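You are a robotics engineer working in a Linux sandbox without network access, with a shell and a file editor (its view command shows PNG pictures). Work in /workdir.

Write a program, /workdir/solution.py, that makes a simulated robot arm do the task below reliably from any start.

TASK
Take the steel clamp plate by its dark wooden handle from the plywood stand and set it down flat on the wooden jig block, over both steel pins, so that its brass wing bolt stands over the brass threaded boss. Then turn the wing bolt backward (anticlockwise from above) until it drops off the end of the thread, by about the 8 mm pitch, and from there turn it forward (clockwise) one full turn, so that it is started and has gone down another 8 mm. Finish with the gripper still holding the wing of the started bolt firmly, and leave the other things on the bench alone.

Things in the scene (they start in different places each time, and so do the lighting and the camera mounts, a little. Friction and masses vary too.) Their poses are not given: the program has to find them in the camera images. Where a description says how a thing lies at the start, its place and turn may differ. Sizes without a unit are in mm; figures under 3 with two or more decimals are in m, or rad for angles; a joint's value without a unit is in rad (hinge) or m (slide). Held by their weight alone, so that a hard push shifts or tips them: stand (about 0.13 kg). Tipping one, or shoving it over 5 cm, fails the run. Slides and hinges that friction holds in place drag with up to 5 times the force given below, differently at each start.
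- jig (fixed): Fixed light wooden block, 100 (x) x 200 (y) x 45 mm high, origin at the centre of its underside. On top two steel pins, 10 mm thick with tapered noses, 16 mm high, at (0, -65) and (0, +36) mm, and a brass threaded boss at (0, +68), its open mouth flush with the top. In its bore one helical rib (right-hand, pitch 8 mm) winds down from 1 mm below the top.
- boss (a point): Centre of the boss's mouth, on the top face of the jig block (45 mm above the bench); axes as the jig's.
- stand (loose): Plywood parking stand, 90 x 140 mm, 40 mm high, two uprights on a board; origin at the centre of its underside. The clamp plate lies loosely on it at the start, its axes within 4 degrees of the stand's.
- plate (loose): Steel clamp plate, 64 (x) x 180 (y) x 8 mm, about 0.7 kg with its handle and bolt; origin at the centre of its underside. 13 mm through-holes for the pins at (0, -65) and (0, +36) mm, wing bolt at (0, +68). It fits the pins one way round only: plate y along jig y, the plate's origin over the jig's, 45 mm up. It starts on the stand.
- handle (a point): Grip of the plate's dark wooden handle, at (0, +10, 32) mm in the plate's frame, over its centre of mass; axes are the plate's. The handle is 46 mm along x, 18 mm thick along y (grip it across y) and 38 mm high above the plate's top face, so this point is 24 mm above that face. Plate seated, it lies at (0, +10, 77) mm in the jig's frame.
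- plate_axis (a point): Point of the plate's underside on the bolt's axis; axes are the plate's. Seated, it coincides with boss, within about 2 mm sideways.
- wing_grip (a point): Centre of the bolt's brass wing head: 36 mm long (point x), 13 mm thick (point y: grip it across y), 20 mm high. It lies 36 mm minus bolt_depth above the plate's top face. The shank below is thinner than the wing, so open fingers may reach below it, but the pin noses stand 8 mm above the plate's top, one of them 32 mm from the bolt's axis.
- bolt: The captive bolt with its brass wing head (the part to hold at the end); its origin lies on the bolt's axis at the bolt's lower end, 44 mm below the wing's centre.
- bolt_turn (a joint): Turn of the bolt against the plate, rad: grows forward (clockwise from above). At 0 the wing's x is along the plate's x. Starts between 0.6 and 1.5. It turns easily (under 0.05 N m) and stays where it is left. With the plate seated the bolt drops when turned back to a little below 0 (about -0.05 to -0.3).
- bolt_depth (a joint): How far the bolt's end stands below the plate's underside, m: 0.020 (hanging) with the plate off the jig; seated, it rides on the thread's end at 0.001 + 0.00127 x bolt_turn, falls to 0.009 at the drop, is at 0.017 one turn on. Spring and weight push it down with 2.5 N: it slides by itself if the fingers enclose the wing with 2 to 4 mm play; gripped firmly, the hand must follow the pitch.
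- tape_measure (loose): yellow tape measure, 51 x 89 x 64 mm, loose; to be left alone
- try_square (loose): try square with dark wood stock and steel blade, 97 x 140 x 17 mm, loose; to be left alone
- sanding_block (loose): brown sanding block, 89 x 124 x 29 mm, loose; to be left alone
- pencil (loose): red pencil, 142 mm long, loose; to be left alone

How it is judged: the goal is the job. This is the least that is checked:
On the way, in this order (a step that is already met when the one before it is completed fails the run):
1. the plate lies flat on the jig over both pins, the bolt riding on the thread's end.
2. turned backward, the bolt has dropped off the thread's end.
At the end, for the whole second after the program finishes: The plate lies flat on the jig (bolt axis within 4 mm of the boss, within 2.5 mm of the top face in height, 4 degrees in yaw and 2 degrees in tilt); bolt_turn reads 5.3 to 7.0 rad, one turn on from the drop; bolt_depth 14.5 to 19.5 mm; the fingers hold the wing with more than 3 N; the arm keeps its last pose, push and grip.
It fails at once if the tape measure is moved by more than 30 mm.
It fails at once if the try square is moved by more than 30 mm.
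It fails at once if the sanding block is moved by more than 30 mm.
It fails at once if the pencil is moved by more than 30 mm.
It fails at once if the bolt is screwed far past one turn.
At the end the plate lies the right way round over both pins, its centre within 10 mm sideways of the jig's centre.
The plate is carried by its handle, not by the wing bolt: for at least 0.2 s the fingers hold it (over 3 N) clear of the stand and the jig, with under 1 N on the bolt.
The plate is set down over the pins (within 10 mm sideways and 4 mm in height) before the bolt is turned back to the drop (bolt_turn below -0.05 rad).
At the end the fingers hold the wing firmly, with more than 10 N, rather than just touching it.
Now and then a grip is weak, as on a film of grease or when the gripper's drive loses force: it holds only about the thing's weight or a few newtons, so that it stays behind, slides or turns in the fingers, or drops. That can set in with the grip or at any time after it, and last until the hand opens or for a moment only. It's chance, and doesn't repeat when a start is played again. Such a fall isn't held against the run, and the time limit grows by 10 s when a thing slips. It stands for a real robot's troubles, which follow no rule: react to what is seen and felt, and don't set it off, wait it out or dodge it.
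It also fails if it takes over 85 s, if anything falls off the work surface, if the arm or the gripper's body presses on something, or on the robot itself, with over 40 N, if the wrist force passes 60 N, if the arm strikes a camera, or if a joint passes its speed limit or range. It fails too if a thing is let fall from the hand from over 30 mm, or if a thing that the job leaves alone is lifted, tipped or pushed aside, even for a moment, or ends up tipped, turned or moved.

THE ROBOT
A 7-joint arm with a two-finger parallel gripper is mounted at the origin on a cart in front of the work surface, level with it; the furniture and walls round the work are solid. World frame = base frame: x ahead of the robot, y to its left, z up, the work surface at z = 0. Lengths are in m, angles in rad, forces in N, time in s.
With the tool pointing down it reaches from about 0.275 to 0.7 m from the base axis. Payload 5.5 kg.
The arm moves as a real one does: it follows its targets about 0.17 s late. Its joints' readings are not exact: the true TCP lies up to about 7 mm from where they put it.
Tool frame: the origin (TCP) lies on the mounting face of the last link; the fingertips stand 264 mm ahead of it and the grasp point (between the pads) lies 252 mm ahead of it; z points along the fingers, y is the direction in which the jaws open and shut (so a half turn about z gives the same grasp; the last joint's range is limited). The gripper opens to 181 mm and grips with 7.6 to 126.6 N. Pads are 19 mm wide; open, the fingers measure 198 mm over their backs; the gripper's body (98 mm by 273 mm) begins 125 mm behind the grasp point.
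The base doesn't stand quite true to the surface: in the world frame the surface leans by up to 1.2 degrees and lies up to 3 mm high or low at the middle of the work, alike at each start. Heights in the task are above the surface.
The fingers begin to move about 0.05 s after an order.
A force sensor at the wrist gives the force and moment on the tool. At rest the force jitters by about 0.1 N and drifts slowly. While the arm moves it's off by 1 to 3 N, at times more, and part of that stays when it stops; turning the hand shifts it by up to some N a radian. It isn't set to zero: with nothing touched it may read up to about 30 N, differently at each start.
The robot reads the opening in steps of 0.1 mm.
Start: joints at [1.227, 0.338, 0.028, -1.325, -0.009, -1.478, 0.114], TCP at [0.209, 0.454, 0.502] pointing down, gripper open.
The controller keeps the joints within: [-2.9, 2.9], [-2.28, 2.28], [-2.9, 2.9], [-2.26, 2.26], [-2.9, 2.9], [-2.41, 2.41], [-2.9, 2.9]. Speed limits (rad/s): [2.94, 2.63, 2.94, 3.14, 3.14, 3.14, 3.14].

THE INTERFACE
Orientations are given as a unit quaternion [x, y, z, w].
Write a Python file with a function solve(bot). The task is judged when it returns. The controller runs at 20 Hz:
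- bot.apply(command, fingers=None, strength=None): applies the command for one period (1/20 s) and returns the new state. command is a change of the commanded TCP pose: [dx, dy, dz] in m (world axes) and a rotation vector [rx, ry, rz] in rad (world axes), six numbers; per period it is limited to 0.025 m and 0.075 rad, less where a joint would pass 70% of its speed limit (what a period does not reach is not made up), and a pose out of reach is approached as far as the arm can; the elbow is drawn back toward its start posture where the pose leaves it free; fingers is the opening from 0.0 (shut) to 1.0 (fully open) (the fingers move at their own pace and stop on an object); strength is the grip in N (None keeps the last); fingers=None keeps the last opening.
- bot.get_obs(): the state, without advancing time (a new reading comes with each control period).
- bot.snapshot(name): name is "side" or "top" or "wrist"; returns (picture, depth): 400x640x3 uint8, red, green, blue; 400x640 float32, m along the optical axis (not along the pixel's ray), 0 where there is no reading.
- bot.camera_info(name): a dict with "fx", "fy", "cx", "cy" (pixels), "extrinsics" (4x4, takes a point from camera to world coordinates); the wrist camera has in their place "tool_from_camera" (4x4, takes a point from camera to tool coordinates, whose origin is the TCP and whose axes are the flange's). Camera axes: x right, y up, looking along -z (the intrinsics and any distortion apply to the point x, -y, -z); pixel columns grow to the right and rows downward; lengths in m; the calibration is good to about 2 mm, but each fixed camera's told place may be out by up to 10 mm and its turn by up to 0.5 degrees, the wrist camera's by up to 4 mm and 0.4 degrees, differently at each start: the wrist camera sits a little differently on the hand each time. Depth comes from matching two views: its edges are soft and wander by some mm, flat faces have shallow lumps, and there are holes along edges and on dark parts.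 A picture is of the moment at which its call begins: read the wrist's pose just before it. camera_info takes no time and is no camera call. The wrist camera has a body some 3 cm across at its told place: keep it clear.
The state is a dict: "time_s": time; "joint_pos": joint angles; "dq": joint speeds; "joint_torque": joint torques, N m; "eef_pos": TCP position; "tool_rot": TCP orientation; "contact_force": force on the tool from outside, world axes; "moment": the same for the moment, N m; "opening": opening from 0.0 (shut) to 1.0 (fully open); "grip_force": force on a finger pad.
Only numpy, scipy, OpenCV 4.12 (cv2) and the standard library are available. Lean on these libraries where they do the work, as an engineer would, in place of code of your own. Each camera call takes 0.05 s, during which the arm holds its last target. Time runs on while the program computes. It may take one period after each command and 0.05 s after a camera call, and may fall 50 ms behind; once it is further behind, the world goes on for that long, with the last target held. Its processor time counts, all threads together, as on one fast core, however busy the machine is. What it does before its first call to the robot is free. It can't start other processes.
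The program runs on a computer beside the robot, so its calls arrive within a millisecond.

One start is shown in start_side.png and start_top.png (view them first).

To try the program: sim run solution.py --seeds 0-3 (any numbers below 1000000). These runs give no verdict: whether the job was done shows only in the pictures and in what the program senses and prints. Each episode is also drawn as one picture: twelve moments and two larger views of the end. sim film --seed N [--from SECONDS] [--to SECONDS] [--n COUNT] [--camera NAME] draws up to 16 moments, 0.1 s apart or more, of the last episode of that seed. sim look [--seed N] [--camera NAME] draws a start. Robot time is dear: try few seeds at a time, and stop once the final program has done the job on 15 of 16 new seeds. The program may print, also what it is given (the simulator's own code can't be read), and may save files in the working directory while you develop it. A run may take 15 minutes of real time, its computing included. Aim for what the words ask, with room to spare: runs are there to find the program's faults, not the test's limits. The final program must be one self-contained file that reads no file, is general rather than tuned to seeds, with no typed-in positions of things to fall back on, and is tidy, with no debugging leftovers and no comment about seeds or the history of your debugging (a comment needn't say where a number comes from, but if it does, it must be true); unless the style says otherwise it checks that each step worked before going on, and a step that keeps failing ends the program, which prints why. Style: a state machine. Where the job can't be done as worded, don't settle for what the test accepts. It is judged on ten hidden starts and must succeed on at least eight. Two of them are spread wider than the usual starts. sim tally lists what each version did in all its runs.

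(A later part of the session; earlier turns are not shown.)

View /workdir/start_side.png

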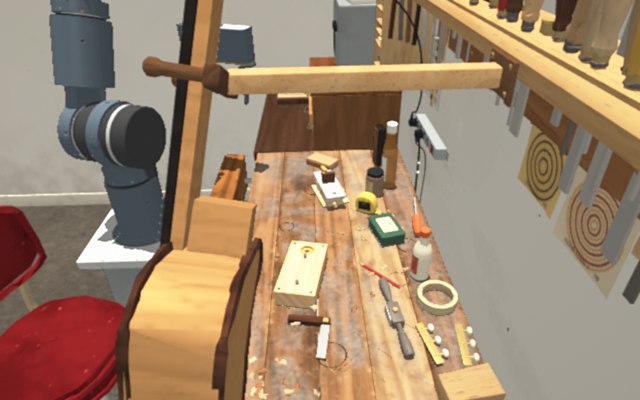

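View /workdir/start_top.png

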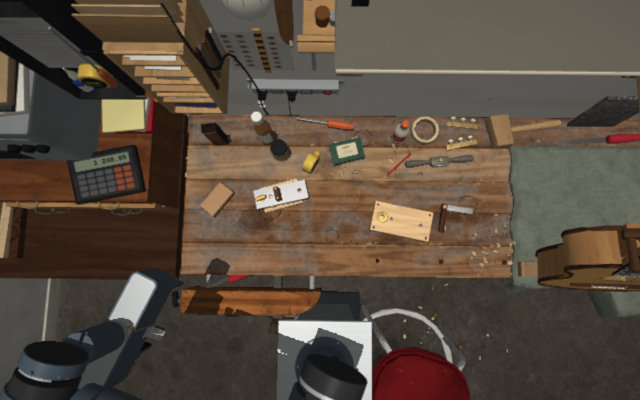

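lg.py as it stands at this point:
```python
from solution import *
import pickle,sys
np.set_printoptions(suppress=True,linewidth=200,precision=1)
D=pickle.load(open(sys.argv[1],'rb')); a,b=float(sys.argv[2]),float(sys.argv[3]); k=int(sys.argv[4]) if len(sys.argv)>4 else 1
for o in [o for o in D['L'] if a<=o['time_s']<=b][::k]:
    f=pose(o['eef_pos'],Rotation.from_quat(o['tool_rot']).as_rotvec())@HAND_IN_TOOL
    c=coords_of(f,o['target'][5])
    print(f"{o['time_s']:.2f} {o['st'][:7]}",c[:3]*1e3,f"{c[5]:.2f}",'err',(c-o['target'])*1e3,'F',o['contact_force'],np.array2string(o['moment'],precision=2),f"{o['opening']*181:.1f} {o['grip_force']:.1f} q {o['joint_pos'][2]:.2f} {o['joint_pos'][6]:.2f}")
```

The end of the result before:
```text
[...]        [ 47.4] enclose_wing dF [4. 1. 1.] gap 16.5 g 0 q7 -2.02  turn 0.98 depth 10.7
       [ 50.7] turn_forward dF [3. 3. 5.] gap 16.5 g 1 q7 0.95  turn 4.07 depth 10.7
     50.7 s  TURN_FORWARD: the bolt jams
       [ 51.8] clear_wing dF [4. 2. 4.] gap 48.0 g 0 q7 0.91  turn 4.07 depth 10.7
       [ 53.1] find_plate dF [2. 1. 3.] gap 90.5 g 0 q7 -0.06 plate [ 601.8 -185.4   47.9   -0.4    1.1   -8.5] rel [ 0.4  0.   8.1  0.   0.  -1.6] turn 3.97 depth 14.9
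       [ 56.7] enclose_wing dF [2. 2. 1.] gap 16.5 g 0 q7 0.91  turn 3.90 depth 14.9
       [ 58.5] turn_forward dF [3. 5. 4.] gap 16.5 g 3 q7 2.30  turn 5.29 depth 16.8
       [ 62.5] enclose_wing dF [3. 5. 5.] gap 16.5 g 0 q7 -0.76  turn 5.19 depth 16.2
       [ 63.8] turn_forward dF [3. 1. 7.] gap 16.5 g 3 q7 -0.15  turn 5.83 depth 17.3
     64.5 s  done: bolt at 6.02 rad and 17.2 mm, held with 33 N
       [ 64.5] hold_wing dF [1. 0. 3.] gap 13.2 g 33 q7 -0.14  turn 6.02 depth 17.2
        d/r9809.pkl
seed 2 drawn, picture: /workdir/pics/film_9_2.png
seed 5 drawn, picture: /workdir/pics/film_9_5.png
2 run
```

```bash
cd /workdir; python3 lg.py d/r9809.pkl 25.8 28.4; echo;  python3 lg.py d/r9809.pkl 38 40.2 2; echo; python3 lg.py d/r9809.pkl 47.4 51 3; echo;  python3 lg.py d/r22930.pkl 10.9 12.3
```

```text
25.84 turn_ba [ 610.  -118.3   73. ] -1.41 err [-0.5 -0.2 -1.2 -0.7  2.4 -1.6] F [  5.1 -17.8  -2.8] [-1.16 -0.25 -0.64] 16.5 0.0 q 0.02 1.33
25.89 turn_ba [ 610.2 -118.4   73.5] -1.41 err [-0.3 -0.2 -0.6 -0.8  1.5 -8.6] F [  4.8 -17.7  -2.8] [-1.16 -0.25 -0.65] 16.5 0.0 q 0.02 1.33
25.94 turn_ba [ 610.4 -118.4   74. ] -1.41 err [ -0.1  -0.3  -0.   -1.    0.8 -24.3] F [  4.9 -17.8  -2.7] [-1.16 -0.25 -0.65] 16.5 0.0 q 0.02 1.33
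25.99 turn_ba [ 610.5 -118.6   74.3] -1.41 err [ -0.   -0.4   0.4  -1.2   0.4 -50.5] F [  5.1 -17.8  -2.9] [-1.17 -0.25 -0.66] 16.5 0.0 q 0.03 1.33
26.04 turn_ba [ 610.5 -118.7   74.3] -1.40 err [  0.   -0.5   0.7  -1.5   0.2 -76. ] F [  4.9 -17.8  -2.4] [-1.18 -0.25 -0.64] 16.5 0.0 q 0.03 1.32
26.09 turn_ba [ 610.5 -118.8   74.3] -1.38 err [  0.   -0.6   0.9  -1.7   0.2 -99.8] F [  4.6 -17.8  -2.6] [-1.17 -0.26 -0.65] 16.5 0.0 q 0.04 1.30
26.14 turn_ba [ 610.4 -118.8   74. ] -1.35 err [  -0.    -0.6    1.    -1.8    0.3 -118.1] F [  4.5 -17.5  -2.5] [-1.18 -0.26 -0.63] 16.5 0.0 q 0.04 1.28
26.19 turn_ba [ 610.4 -118.7   73.8] -1.32 err [  -0.    -0.6    1.    -1.7    0.3 -129.7] F [  4.9 -17.6  -2.3] [-1.18 -0.27 -0.61] 16.5 0.0 q 0.05 1.25
26.24 turn_ba [ 610.4 -118.6   73.5] -1.28 err [  -0.    -0.4    1.    -1.4    0.3 -136.6] F [  5.3 -17.   -3.3] [-1.17 -0.28 -0.6 ] 16.5 0.0 q 0.06 1.21
26.29 turn_ba [ 610.5 -118.5   73.3] -1.24 err [   0.    -0.3    1.    -1.2    0.2 -140.6] F [  5.1 -17.5  -1.5] [-1.2  -0.26 -0.63] 16.5 1.5 q 0.07 1.18
26.34 turn_ba [ 610.4 -118.5   73.2] -1.20 err [  -0.1   -0.3    1.1   -1.2    0.4 -143.1] F [  3.8 -16.9   2. ] [-1.14  0.21 -0.64] 16.5 2.5 q 0.08 1.14
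26.39 turn_ba [ 610.3 -118.5   73. ] -1.16 err [  -0.2   -0.4    1.3   -1.2    0.5 -144.5] F [  2.8 -17.3   3.3] [-1.1   0.4  -0.63] 16.5 3.0 q 0.09 1.10
26.44 turn_ba [ 610.3 -118.6   72.9] -1.11 err [  -0.2   -0.4    1.5   -1.2    0.3 -145.4] F [  2.7 -16.6   3.2] [-1.05  0.48 -0.6 ] 16.5 3.3 q 0.10 1.06
26.49 turn_ba [ 610.3 -118.6   72.8] -1.07 err [  -0.2   -0.4    1.6   -1.2    0.2 -145.8] F [  3.  -16.2   3.8] [-1.04  0.49 -0.56] 16.5 3.6 q 0.11 1.02
26.54 turn_ba [ 610.3 -118.7   72.6] -1.03 err [  -0.1   -0.5    1.6   -1.2    0.1 -146.1] F [  2.9 -16.7   5.3] [-1.1   0.54 -0.55] 16.5 3.8 q 0.12 0.98
26.59 turn_ba [ 610.3 -118.7   72.3] -0.98 err [  -0.1   -0.5    1.7   -1.3    0.  -146.3] F [  2.2 -16.6   5.1] [-1.16  0.61 -0.54] 16.5 4.1 q 0.12 0.94
26.64 turn_ba [ 610.2 -118.8   72.1] -0.94 err [  -0.2   -0.6    1.7   -1.3    0.1 -146.4] F [  2.1 -16.8   5.5] [-1.22  0.68 -0.51] 16.6 4.4 q 0.13 0.90
26.69 turn_ba [ 610.2 -118.8   71.8] -0.89 err [  -0.2   -0.7    1.7   -1.4    0.1 -146.5] F [  1.6 -17.1   5.9] [-1.24  0.68 -0.49] 16.6 4.5 q 0.14 0.86
26.74 turn_ba [ 610.2 -118.9   71.6] -0.85 err [  -0.2   -0.7    1.7   -1.4   -0.  -146.5] F [  2.  -17.4   5.6] [-1.28  0.61 -0.46] 16.6 4.3 q 0.15 0.82
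26.79 turn_ba [ 610.3 -118.9   71.3] -0.81 err [  -0.1   -0.8    1.7   -1.5   -0.2 -146.5] F [  1.4 -17.4   4.9] [-1.32  0.54 -0.4 ] 16.6 3.9 q 0.16 0.78
26.84 turn_ba [ 610.3 -118.9   71. ] -0.76 err [  -0.1   -0.8    1.7   -1.4   -0.3 -146.5] F [  2.9 -17.3   4.5] [-1.37  0.43 -0.4 ] 16.5 3.7 q 0.17 0.74
26.89 turn_ba [ 610.4 -119.    70.7] -0.72 err [  -0.    -0.8    1.7   -1.4   -0.4 -146.5] F [  3.  -17.1   5. ] [-1.39  0.37 -0.35] 16.5 3.6 q 0.18 0.70
26.94 turn_ba [ 610.4 -119.    70.5] -0.67 err [   0.    -0.8    1.7   -1.4   -0.5 -146.5] F [  3.2 -17.5   4.8] [-1.42  0.32 -0.33] 16.5 3.8 q 0.18 0.66
26.99 turn_ba [ 610.5 -119.    70.2] -0.63 err [   0.1   -0.8    1.7   -1.4   -0.6 -146.6] F [  3.4 -17.5   5.4] [-1.4   0.32 -0.32] 16.5 4.2 q 0.19 0.62
27.04 turn_ba [ 610.5 -119.    70. ] -0.59 err [   0.1   -0.8    1.8   -1.4   -0.6 -146.6] F [  3.  -17.7   5.6] [-1.43  0.38 -0.28] 16.6 4.5 q 0.20 0.58
27.09 turn_ba [ 610.5 -119.    69.7] -0.54 err [   0.1   -0.8    1.8   -1.5   -0.7 -146.6] F [  3.  -17.4   6.4] [-1.43  0.38 -0.26] 16.6 4.5 q 0.21 0.54
27.14 turn_ba [ 610.5 -119.    69.5] -0.50 err [   0.2   -0.8    1.8   -1.4   -0.8 -146.6] F [  3.2 -17.1   6.2] [-1.44  0.27 -0.22] 16.6 4.3 q 0.21 0.50
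27.19 turn_ba [ 610.6 -119.    69.2] -0.45 err [   0.2   -0.8    1.8   -1.4   -1.  -146.6] F [  3.3 -17.    5.6] [-1.44  0.18 -0.18] 16.6 4.0 q 0.22 0.46
27.24 turn_ba [ 610.6 -119.    69. ] -0.41 err [   0.3   -0.8    1.8   -1.4   -1.1 -146.6] F [  3.2 -17.1   5.1] [-1.46  0.12 -0.13] 16.6 3.8 q 0.23 0.41
27.29 turn_ba [ 610.7 -119.    68.7] -0.36 err [   0.3   -0.8    1.8   -1.3   -1.2 -146.5] F [  4.1 -16.9   4.8] [-1.44  0.05 -0.11] 16.5 3.7 q 0.23 0.37
27.34 turn_ba [ 610.7 -119.    68.4] -0.32 err [   0.4   -0.8    1.8   -1.2   -1.3 -146.5] F [  4.2 -16.4   5.2] [-1.42 -0.   -0.09] 16.5 3.9 q 0.24 0.33
27.39 turn_ba [ 610.8 -118.9   68.1] -0.28 err [   0.4   -0.7    1.8   -1.2   -1.4 -146.6] F [  3.5 -16.7   5.5] [-1.4   0.03 -0.06] 16.6 4.4 q 0.25 0.29
27.44 turn_ba [ 610.8 -119.    67.9] -0.23 err [   0.4   -0.8    1.9   -1.2   -1.4 -146.6] F [  3.6 -16.9   6.3] [-1.46  0.07 -0.03] 16.6 4.6 q 0.26 0.25
27.49 turn_ba [ 610.8 -119.    67.7] -0.19 err [   0.4   -0.8    1.9   -1.3   -1.5 -145. ] F [  3.9 -17.2   6.7] [-1.52  0.06 -0.01] 16.6 4.6 q 0.26 0.21
27.54 turn_ba [ 610.8 -119.    67.4] -0.14 err [   0.5   -0.8    1.9   -1.3   -1.6 -138.1] F [  3.7 -17.1   6.5] [-1.44 -0.02  0.02] 16.6 4.5 q 0.27 0.17
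27.59 turn_ba [ 610.9 -119.    67.2] -0.10 err [   0.5   -0.8    1.8   -1.1   -1.7 -123. ] F [  4.  -17.6   5.5] [-1.48 -0.1   0.07] 16.6 4.1 q 0.27 0.13
27.64 turn_ba [ 610.9 -118.9   66.9] -0.06 err [   0.6   -0.7    1.6   -0.9   -1.8 -100.1] F [  4.  -17.3   5.5] [-1.57 -0.13  0.1 ] 16.6 3.9 q 0.28 0.09
27.69 turn_ba [ 610.9 -118.8   66.7] -0.03 err [  0.6  -0.6   1.5  -0.8  -1.9 -73.6] F [  4.4 -18.2   5.4] [-1.66 -0.15  0.12] 16.5 3.7 q 0.28 0.06
27.74 turn_ba [ 611.  -118.7   66.6] -0.00 err [  0.6  -0.5   1.3  -0.6  -1.9 -49.1] F [  4.1 -18.2   5.2] [-1.71 -0.16  0.15] 16.5 3.6 q 0.29 0.03
27.79 turn_ba [ 611.  -118.7   66.5] 0.02 err [  0.7  -0.5   1.2  -0.5  -2.  -30.8] F [  3.8 -17.8   4.3] [-1.68 -0.19  0.16] 16.5 3.4 q 0.29 0.01
27.84 turn_ba [ 611.  -118.7   66.5] 0.03 err [  0.7  -0.5   1.2  -0.5  -2.1 -18.7] F [  3.6 -17.7   4.4] [-1.62 -0.09  0.18] 16.5 3.3 q 0.29 0.00
27.89 turn_ba [ 611.  -118.7   66.5] 0.04 err [ 0.5 -0.4  0.9 -0.3 -1.6 -6.2] F [  3.7 -17.3   3.8] [-1.58 -0.09  0.18] 16.5 3.2 q 0.29 -0.01
27.94 turn_ba [ 611.  -118.7   66.5] 0.04 err [ 0.4 -0.3  0.6 -0.3 -1.1  3.1] F [  3.9 -16.6   3.8] [-1.38 -0.1   0.18] 16.5 3.1 q 0.29 -0.01
27.99 turn_ba [ 610.9 -119.1   66.5] 0.04 err [ 0.1 -0.5  0.3 -1.  -0.5  9.2] F [  5.  -12.8   2.3] [-0.26 -0.34  0.18] 16.5 2.7 q 0.28 -0.01
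28.04 turn_ba [ 610.7 -119.2   66.5] 0.04 err [-0.4 -0.5  0.  -1.1  0.  12.9] F [  6.4 -12.6   1.6] [-0.2  -0.82  0.18] 16.5 2.4 q 0.28 -0.01
28.09 clear_w [ 610.1 -119.    66.5] 0.04 err [-0.9 -0.4  0.  -0.8  0.5 10.9] F [  7.4 -13.4   0.1] [-0.44 -1.07  0.18] 16.5 1.7 q 0.28 -0.01
28.14 clear_w [ 609.1 -119.3   66.5] 0.04 err [-1.9 -0.6 -0.  -1.1  1.6  8.3] F [  4.4 -15.2  -3. ] [-1.01 -0.37  0.24] 21.2 0.0 q 0.27 -0.01
28.19 clear_w [ 608.8 -119.9   66.9] 0.03 err [-2.2 -1.2  0.4 -1.7  1.4  5.5] F [  4.3 -15.2  -3.2] [-1.04 -0.38  0.24] 30.0 0.0 q 0.27 -0.01
28.24 clear_w [ 609.5 -120.3   67.8] 0.03 err [-1.5 -1.6  1.3 -2.3 -0.4  2.9] F [  4.9 -15.6  -2.8] [-1.05 -0.4   0.23] 40.0 0.0 q 0.26 -0.01
28.29 clear_w [ 610.4 -120.3   68.4] 0.03 err [-0.6 -1.6  2.  -2.4 -2.2  1. ] F [  5.1 -15.6  -2.8] [-1.05 -0.4   0.23] 45.2 0.0 q 0.26 -0.01
28.34 clear_w [ 611.1 -119.9   68.6] 0.03 err [ 0.1 -1.2  2.1 -2.  -3.1 -0.3] F [  5.3 -15.6  -2.8] [-1.04 -0.42  0.23] 47.1 0.0 q 0.25 -0.01
28.39 clear_w [ 611.4 -119.4   68.3] 0.03 err [ 0.4 -0.7  1.8 -1.5 -3.  -1.1] F [  5.1 -15.3  -2.9] [-1.03 -0.38  0.22] 47.7 0.0 q 0.25 -0.01

38.00 turn_ba [ 610.2 -117.7   65.4] 0.34 err [ 1.1  0.8  0.1  1.8 -1.8 -1. ] F [  4.5 -15.2  -2.9] [-0.98 -0.4   0.41] 21.4 0.0 q 0.16 -0.36
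38.10 turn_ba [ 610.2 -117.7   65.4] 0.34 err [ 1.1  0.8  0.1  1.8 -1.8  0.4] F [  4.5 -15.2  -2.9] [-0.99 -0.39  0.4 ] 21.7 0.0 q 0.16 -0.36
38.25 turn_fo [ 610.2 -117.7   65.4] 0.34 err [ 1.1  0.8  0.1  1.8 -1.8 12.1] F [  4.6 -14.8  -2.7] [-0.86 -0.36  0.4 ] 18.7 0.3 q 0.16 -0.36
38.35 turn_fo [ 609.4 -118.9   65.5] 0.33 err [ 0.3 -0.4  0.3  0.5 -0.8 61.8] F [  6.  -12.5  -5.6] [-0.07 -0.73  0.36] 16.8 2.5 q 0.16 -0.36
38.45 turn_fo [ 608.  -119.    65.6] 0.30 err [ -1.2  -0.5   0.5   0.6   0.4 121.7] F [  6.1 -14.3  -2.6] [-0.58 -0.76  0.38] 16.5 0.7 q 0.15 -0.33
38.55 turn_fo [ 606.6 -119.4   65.3] 0.22 err [ -2.6  -0.9   0.3  -0.3   2.3 158.4] F [  3.8 -16.   -3. ] [-1.   -0.35  0.36] 16.5 0.0 q 0.13 -0.26
38.65 turn_fo [ 606.5 -119.8   65.2] 0.13 err [ -2.7  -1.2   0.3  -0.7   2.6 171.6] F [  5.3 -15.7  -3.1] [-1.03 -0.4   0.3 ] 16.5 0.0 q 0.11 -0.18
38.75 turn_fo [ 606.4 -119.9   64.9] 0.03 err [ -2.8  -1.3   0.2  -0.9   3.  176. ] F [  3.8 -15.   -2.3] [-0.78 -0.24  0.24] 16.5 0.5 q 0.09 -0.08
38.85 turn_fo [ 606.3 -119.5   64.7] -0.08 err [ -2.8  -1.    0.1  -0.6   3.2 177.6] F [  3.8 -13.6  -0.8] [-0.41 -0.28  0.22] 16.5 2.3 q 0.07 0.01
38.95 turn_fo [ 606.5 -119.3   64.7] -0.19 err [ -2.6  -0.8   0.1  -0.5   2.9 178.4] F [  4.8 -13.1  -1. ] [-0.36 -0.41  0.14] 16.5 2.4 q 0.05 0.11
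39.05 turn_fo [ 606.5 -119.1   64.5] -0.30 err [ -2.6  -0.6   0.1  -0.3   2.8 178.5] F [  5.4 -12.7  -1.3] [-0.18 -0.48  0.07] 16.5 2.5 q 0.03 0.21
39.15 turn_fo [ 606.6 -118.9   64.4] -0.40 err [ -2.6  -0.4   0.1  -0.1   2.9 178.6] F [  5.3 -12.7   0.1] [ 0.03 -0.5   0.  ] 16.5 2.8 q 0.01 0.31
39.25 turn_fo [ 606.6 -118.7   64.3] -0.51 err [ -2.5  -0.2   0.1   0.1   2.8 178.7] F [  5.7 -11.7   0.4] [ 0.23 -0.55 -0.08] 16.5 2.8 q -0.01 0.41
39.35 turn_fo [ 606.7 -118.6   64.1] -0.62 err [ -2.5  -0.    0.1   0.3   2.7 178.7] F [  6.4 -11.   -1. ] [ 0.38 -0.62 -0.16] 16.5 2.9 q -0.03 0.51
39.45 turn_fo [ 606.8 -118.4   64. ] -0.73 err [ -2.4   0.1   0.    0.5   2.6 178.8] F [  6.2 -11.6  -0.1] [ 0.56 -0.74 -0.24] 16.5 3.1 q -0.04 0.61
39.55 turn_fo [ 606.9 -118.3   63.9] -0.84 err [ -2.3   0.1   0.1   0.6   2.5 178.9] F [  7.1 -10.6  -0.2] [ 0.49 -0.83 -0.29] 16.5 2.8 q -0.06 0.71
39.65 turn_fo [ 606.9 -118.4   63.8] -0.95 err [ -2.3   0.    0.    0.4   2.5 178.7] F [  7.4 -10.9  -2.1] [ 0.36 -0.89 -0.37] 16.5 2.6 q -0.08 0.81
39.75 turn_fo [ 606.9 -118.4   63.6] -1.05 err [-1.7  0.  -0.6  0.3  1.9 80.1] F [  7.  -11.5  -1.5] [ 0.38 -0.97 -0.43] 16.5 2.5 q -0.09 0.92
39.85 turn_fo [ 606.5 -119.3   63.5] -1.11 err [ -1.   -0.9  -1.7  -1.5   1.5 -61.2] F [  8.1 -11.2  -3.6] [ 0.64 -1.11 -0.5 ] 16.5 2.7 q -0.10 0.97
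39.95 clear_w [ 606.9 -119.1   63.4] -1.08 err [ -0.   -0.8  -2.3  -1.9   1.4 -78.7] F [  5.3 -15.4  -3.2] [-0.69 -0.45 -0.5 ] 16.5 0.7 q -0.09 0.94
40.05 clear_w [ 607.7 -118.4   63.9] -1.03 err [  0.8  -0.1  -1.8  -1.2   0.8 -32.5] F [  5.1 -17.   -2.9] [-1.13 -0.32 -0.44] 30.0 0.0 q -0.07 0.90
40.15 clear_w [ 607.2 -117.9   64.6] -1.01 err [  0.4   0.5  -1.1  -0.3   1.  -11.7] F [  5.4 -17.   -3.1] [-1.16 -0.31 -0.45] 45.2 0.0 q -0.06 0.89

47.41 turn_fo [ 608.3 -118.4   66.4] 2.05 err [-0.9  0.3  0.   0.9  1.9  2. ] F [  2.  -15.8  -3. ] [-0.84 -0.2   0.4 ] 16.5 0.0 q 0.28 -2.02
47.56 turn_fo [ 608.7 -118.2   66.6] 2.04 err [-0.5  0.5  0.3  1.3  1.2 61.3] F [  2.  -16.   -2.7] [-0.84 -0.19  0.4 ] 16.5 0.0 q 0.27 -2.02
47.71 turn_fo [ 609.  -117.9   66.7] 1.97 err [ -0.2   0.8   0.6   1.9   0.7 145.2] F [  1.9 -15.9  -2.9] [-0.86 -0.2   0.44] 16.5 0.0 q 0.24 -1.96
47.86 turn_fo [ 608.9 -118.2   66.5] 1.84 err [ -0.2   0.5   0.6   1.6   0.6 172.9] F [  2.1 -14.1  -2.2] [-0.6  -0.25  0.54] 16.5 1.5 q 0.21 -1.84
48.01 turn_fo [ 609.3 -118.1   66.3] 1.68 err [  0.2   0.5   0.7   1.3  -0.2 178.7] F [  2.6 -15.1  -0.6] [-0.72 -0.41  0.6 ] 16.5 1.8 q 0.17 -1.70
48.16 turn_fo [ 609.6 -118.2   66.1] 1.52 err [  0.4   0.5   0.7   1.2  -0.8 179.7] F [  2.4 -15.   -0.9] [-0.75 -0.29  0.64] 16.5 1.6 q 0.13 -1.55
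48.31 turn_fo [ 609.9 -118.2   65.9] 1.35 err [  0.7   0.5   0.7   1.1  -1.5 179.9] F [  3.2 -15.2   0.2] [-0.77 -0.35  0.69] 16.5 1.7 q 0.10 -1.41
48.46 turn_fo [ 610.3 -118.3   65.7] 1.19 err [  1.2   0.4   0.7   0.9  -2.7 179.9] F [  2.5 -14.9  -0.2] [-0.79 -0.4   0.69] 16.5 1.9 q 0.06 -1.26
48.61 turn_fo [ 610.8 -118.4   65.5] 1.03 err [  1.6   0.3   0.7   0.7  -3.7 179.9] F [  3.  -14.3   1. ] [-0.76 -0.26  0.68] 16.5 1.8 q 0.03 -1.11
48.76 turn_fo [ 611.3 -118.4   65.3] 0.86 err [  2.1   0.3   0.7   0.5  -4.9 179.9] F [  3.6 -14.2   0.8] [-0.69 -0.26  0.66] 16.5 2.1 q 0.00 -0.96
48.91 turn_fo [ 611.9 -118.5   65.1] 0.70 err [  2.8   0.2   0.8   0.3  -6.3 180. ] F [  2.5 -14.9   1.3] [-0.62 -0.14  0.62] 16.5 2.2 q -0.02 -0.81
49.06 turn_fo [ 612.2 -118.5   64.8] 0.53 err [  3.1   0.1   0.7   0.   -7.1 180. ] F [  2.7 -13.    1.3] [-0.59  0.02  0.55] 16.5 2.3 q -0.05 -0.65
49.21 turn_fo [ 612.2 -118.6   64.6] 0.37 err [  3.1   0.    0.7  -0.3  -7.2 180. ] F [  3.3 -13.9   0.9] [-0.69 -0.06  0.47] 16.5 2.3 q -0.07 -0.50
49.36 turn_fo [ 612.2 -118.8   64.3] 0.21 err [  3.1  -0.1   0.7  -0.6  -7.2 180. ] F [  3.7 -14.7   0.9] [-0.8  -0.13  0.41] 16.5 2.4 q -0.10 -0.35
49.51 turn_fo [ 612.2 -118.9   64.1] 0.04 err [  3.1  -0.2   0.7  -0.9  -7.2 179.9] F [  3.8 -15.2  -0. ] [-0.9  -0.11  0.29] 16.5 2.2 q -0.12 -0.19
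49.66 turn_fo [ 612.2 -119.    63.8] -0.12 err [  3.1  -0.4   0.7  -1.2  -7.1 179.9] F [  4.3 -15.   -0.3] [-0.99 -0.12  0.2 ] 16.5 2.4 q -0.14 -0.04
49.81 turn_fo [ 612.1 -119.1   63.6] -0.28 err [  3.   -0.5   0.6  -1.4  -7.  179.9] F [  4.5 -16.5  -0.5] [-1.11 -0.12  0.08] 16.5 2.3 q -0.16 0.12
49.96 turn_fo [ 612.1 -119.3   63.4] -0.45 err [  3.   -0.6   0.6  -1.7  -6.9 179.8] F [  4.3 -16.6  -0.9] [-1.15 -0.08 -0.03] 16.5 2.3 q -0.17 0.27
50.11 turn_fo [ 612.  -119.4   63.1] -0.61 err [  2.9  -0.7   0.6  -2.   -6.7 179.8] F [  4.2 -16.5  -0.7] [-1.23 -0.09 -0.15] 16.5 2.4 q -0.19 0.43
50.26 turn_fo [ 612.  -119.5   62.9] -0.77 err [  2.9  -0.8   0.6  -2.1  -6.6 179.8] F [  4.3 -17.   -2.2] [-1.26 -0.08 -0.26] 16.5 2.3 q -0.21 0.58
50.41 turn_fo [ 611.9 -119.6   62.7] -0.94 err [  2.8  -0.9   0.6  -2.3  -6.4 179.8] F [  4.2 -17.7  -1. ] [-1.3  -0.01 -0.36] 16.5 2.4 q -0.22 0.74
50.56 turn_fo [ 611.9 -119.6   62.4] -1.10 err [ 2.1 -0.7 -0.2 -1.9 -4.7 80.6] F [  4.4 -17.5  -2.2] [-1.3  -0.03 -0.46] 16.5 2.4 q -0.24 0.90
50.71 turn_fo [ 612.  -119.9   62.1] -1.15 err [   0.1   -0.4   -2.4   -1.7    0.9 -103.1] F [  2.6 -16.   -1.6] [-0.85  0.29 -0.55] 16.5 1.4 q -0.24 0.95
50.86 clear_w [ 614.9 -117.4   63.2] -1.08 err [  2.9   2.1  -1.3  -0.3  -1.2 -28.9] F [  5.9 -16.9  -2.7] [-1.1  -0.33 -0.49] 30.0 0.0 q -0.20 0.89

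10.94 grasp_h [458.6 181.1  70. ] 0.18 err [ 1.5  0.2 10.1 -0.2 -2.5  0. ] F [ -1.3  -5.6 -18.2] [ 0.34  0.01 -0.03] 38.0 0.0 q 0.03 0.33
10.99 grasp_h [458.4 181.1  67. ] 0.18 err [ 1.3  0.2  9.9 -0.  -2.3  0. ] F [ -1.   -5.6 -18.1] [ 0.34 -0.   -0.03] 38.0 0.0 q 0.03 0.33
11.04 grasp_h [458.2 181.   64.1] 0.18 err [ 1.2  0.2  9.5  0.  -2.   0. ] F [ -1.2  -5.3 -18.2] [ 0.34 -0.   -0.02] 38.0 0.0 q 0.03 0.33
11.09 grasp_h [458.  181.   61.2] 0.18 err [ 1.   0.2  8.4  0.  -1.8 -0. ] F [ -1.5  -5.2 -18.1] [ 0.33 -0.   -0.02] 38.0 0.0 q 0.03 0.33
11.14 grasp_h [457.8 180.9  58.4] 0.18 err [ 0.7  0.1  6.7 -0.1 -1.4 -0. ] F [ -1.5  -5.1 -18.6] [ 0.34 -0.01 -0.03] 38.0 0.0 q 0.02 0.33
11.19 grasp_h [457.5 180.8  56. ] 0.18 err [ 0.5 -0.   4.8 -0.2 -0.9 -0. ] F [ -1.4  -5.4 -18.1] [ 0.33 -0.01 -0.03] 38.0 0.0 q 0.02 0.33
11.24 grasp_h [457.3 180.7  54.1] 0.18 err [ 0.2 -0.1  3.  -0.4 -0.4 -0.1] F [ -1.5  -5.5 -18.4] [ 0.34 -0.01 -0.03] 38.0 0.0 q 0.02 0.33
11.29 grasp_h [457.1 180.6  52.8] 0.18 err [ 0.1 -0.2  1.6 -0.5 -0.1 -0.1] F [ -1.4  -5.2 -18.3] [ 0.34 -0.   -0.02] 38.0 0.0 q 0.02 0.32
11.34 grasp_h [457.1 180.7  52.1] 0.18 err [ 0.1 -0.1  0.9 -0.4 -0.2 -0.1] F [ -1.4  -5.5 -18.5] [ 0.34 -0.01 -0.04] 38.0 0.0 q 0.02 0.32
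11.39 grasp_h [457.2 180.7  51.8] 0.18 err [ 0.2 -0.1  0.7 -0.2 -0.5 -0.1] F [ -1.4  -5.5 -18.2] [ 0.34 -0.02 -0.04] 38.0 0.0 q 0.02 0.32
11.44 grasp_h [457.3 180.8  51.7] 0.18 err [ 0.3 -0.   0.6 -0.  -0.8 -0.1] F [ -1.3  -5.6 -18.1] [ 0.35 -0.02 -0.02] 33.3 0.0 q 0.02 0.32
11.49 grasp_h [457.3 180.8  51.7] 0.18 err [ 0.3 -0.   0.6  0.1 -1.  -0.1] F [ -1.4  -5.5 -18.2] [ 0.34 -0.   -0.03] 24.5 0.0 q 0.02 0.32
11.54 grasp_h [457.2 180.8  51.7] 0.18 err [ 0.2  0.   0.6  0.3 -1.1 -0.2] F [ -2.6  -3.  -17.3] [ 1.23  0.32 -0.02] 17.7 70.0 q 0.01 0.32
11.59 grasp_h [457.2 180.8  51.7] 0.18 err [ 0.2  0.   0.6  0.2 -1.3  0. ] F [ -0.1  -4.3 -12.7] [ 0.66 -0.35 -0.04] 17.7 70.0 q 0.01 0.32
11.64 grasp_h [457.2 180.8  51.7] 0.18 err [ 0.2 -0.   0.6  0.3 -1.5  0.1] F [ 0.3 -2.8 -6.6] [ 1.02 -0.41 -0.04] 17.7 70.0 q 0.01 0.32
11.69 lift [457.2 180.8  51.7] 0.18 err [ 0.2 -0.   0.5  0.3 -1.6  0.1] F [ 1.1 -2.6 -4.7] [ 1.14 -0.62 -0.05] 17.7 70.0 q 0.01 0.32
11.74 lift [457.2 180.8  51.7] 0.18 err [ 0.2 -0.   0.2  0.4 -1.8  0.2] F [ 2.  -2.1 -3.9] [ 1.25 -0.87 -0.05] 17.7 70.0 q 0.01 0.32
11.79 lift [457.2 180.8  51.7] 0.18 err [ 0.2 -0.  -0.4  0.4 -2.   0.2] F [ 3.6 -1.4 -3.7] [ 1.44 -1.27 -0.04] 17.7 70.0 q 0.01 0.32
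11.84 lift [457.1 180.7  51.7] 0.18 err [ 0.1 -0.1 -1.5  0.3 -2.   0.4] F [ 3.1 -2.3 -5.9] [ 1.19 -1.1  -0.01] 17.7 70.0 q 0.01 0.32
11.89 lift [457.  180.6  51.7] 0.18 err [-0.  -0.2 -2.9  0.3 -1.8  0.4] F [  1.8  -3.4 -10.1] [ 0.94 -0.81  0.01] 17.7 70.0 q 0.01 0.32
11.94 lift [456.8 180.5  51.7] 0.18 err [-0.2 -0.2 -4.5  0.3 -1.7  0.3] F [  1.1  -4.2 -13.7] [ 0.73 -0.6   0.02] 17.7 70.0 q 0.01 0.32
11.99 lift [456.5 180.4  51.7] 0.18 err [-0.5 -0.4 -6.2  0.1 -1.2  0.2] F [  1.6  -3.9 -17.7] [ 0.73 -0.64 -0.01] 17.7 70.0 q 0.01 0.32
12.04 lift [454.8 179.5  51.8] 0.18 err [-2.2 -1.2 -7.8 -1.6  2.4  0. ] F [ -0.8  -5.1 -21.6] [ 0.62 -0.29 -0.05] 17.7 70.0 q 0.00 0.32
12.09 lift [453.2 178.8  52.3] 0.18 err [-3.8 -2.  -8.7 -3.5  6.4 -0.1] F [ -2.7  -5.9 -26.2] [ 0.24  0.21 -0.04] 17.7 70.0 q 0.00 0.32
12.14 lift [453.  178.6  53.4] 0.18 err [-4.  -2.1 -8.8 -4.3  7.9 -0.2] F [ -2.1  -5.6 -26.6] [ 0.27  0.12 -0.02] 17.7 70.0 q 0.00 0.32
12.19 lift [453.7 179.   55. ] 0.18 err [-3.3 -1.8 -7.8 -4.   7.2 -0.1] F [ -1.1  -5.6 -25.7] [ 0.33 -0.01 -0.03] 17.7 70.0 q 0.00 0.32
12.24 lift [454.7 179.5  57. ] 0.18 err [-2.3 -1.3 -6.1 -3.2  5.5 -0.1] F [ -0.8  -5.5 -25.9] [ 0.35 -0.06 -0.02] 17.7 70.0 q 0.00 0.32
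12.29 lift [455.6 179.9  59. ] 0.18 err [-1.5 -0.9 -4.2 -2.2  3.6 -0.1] F [ -1.   -5.6 -25.2] [ 0.35 -0.04 -0.02] 17.7 70.0 q 0.00 0.32
```

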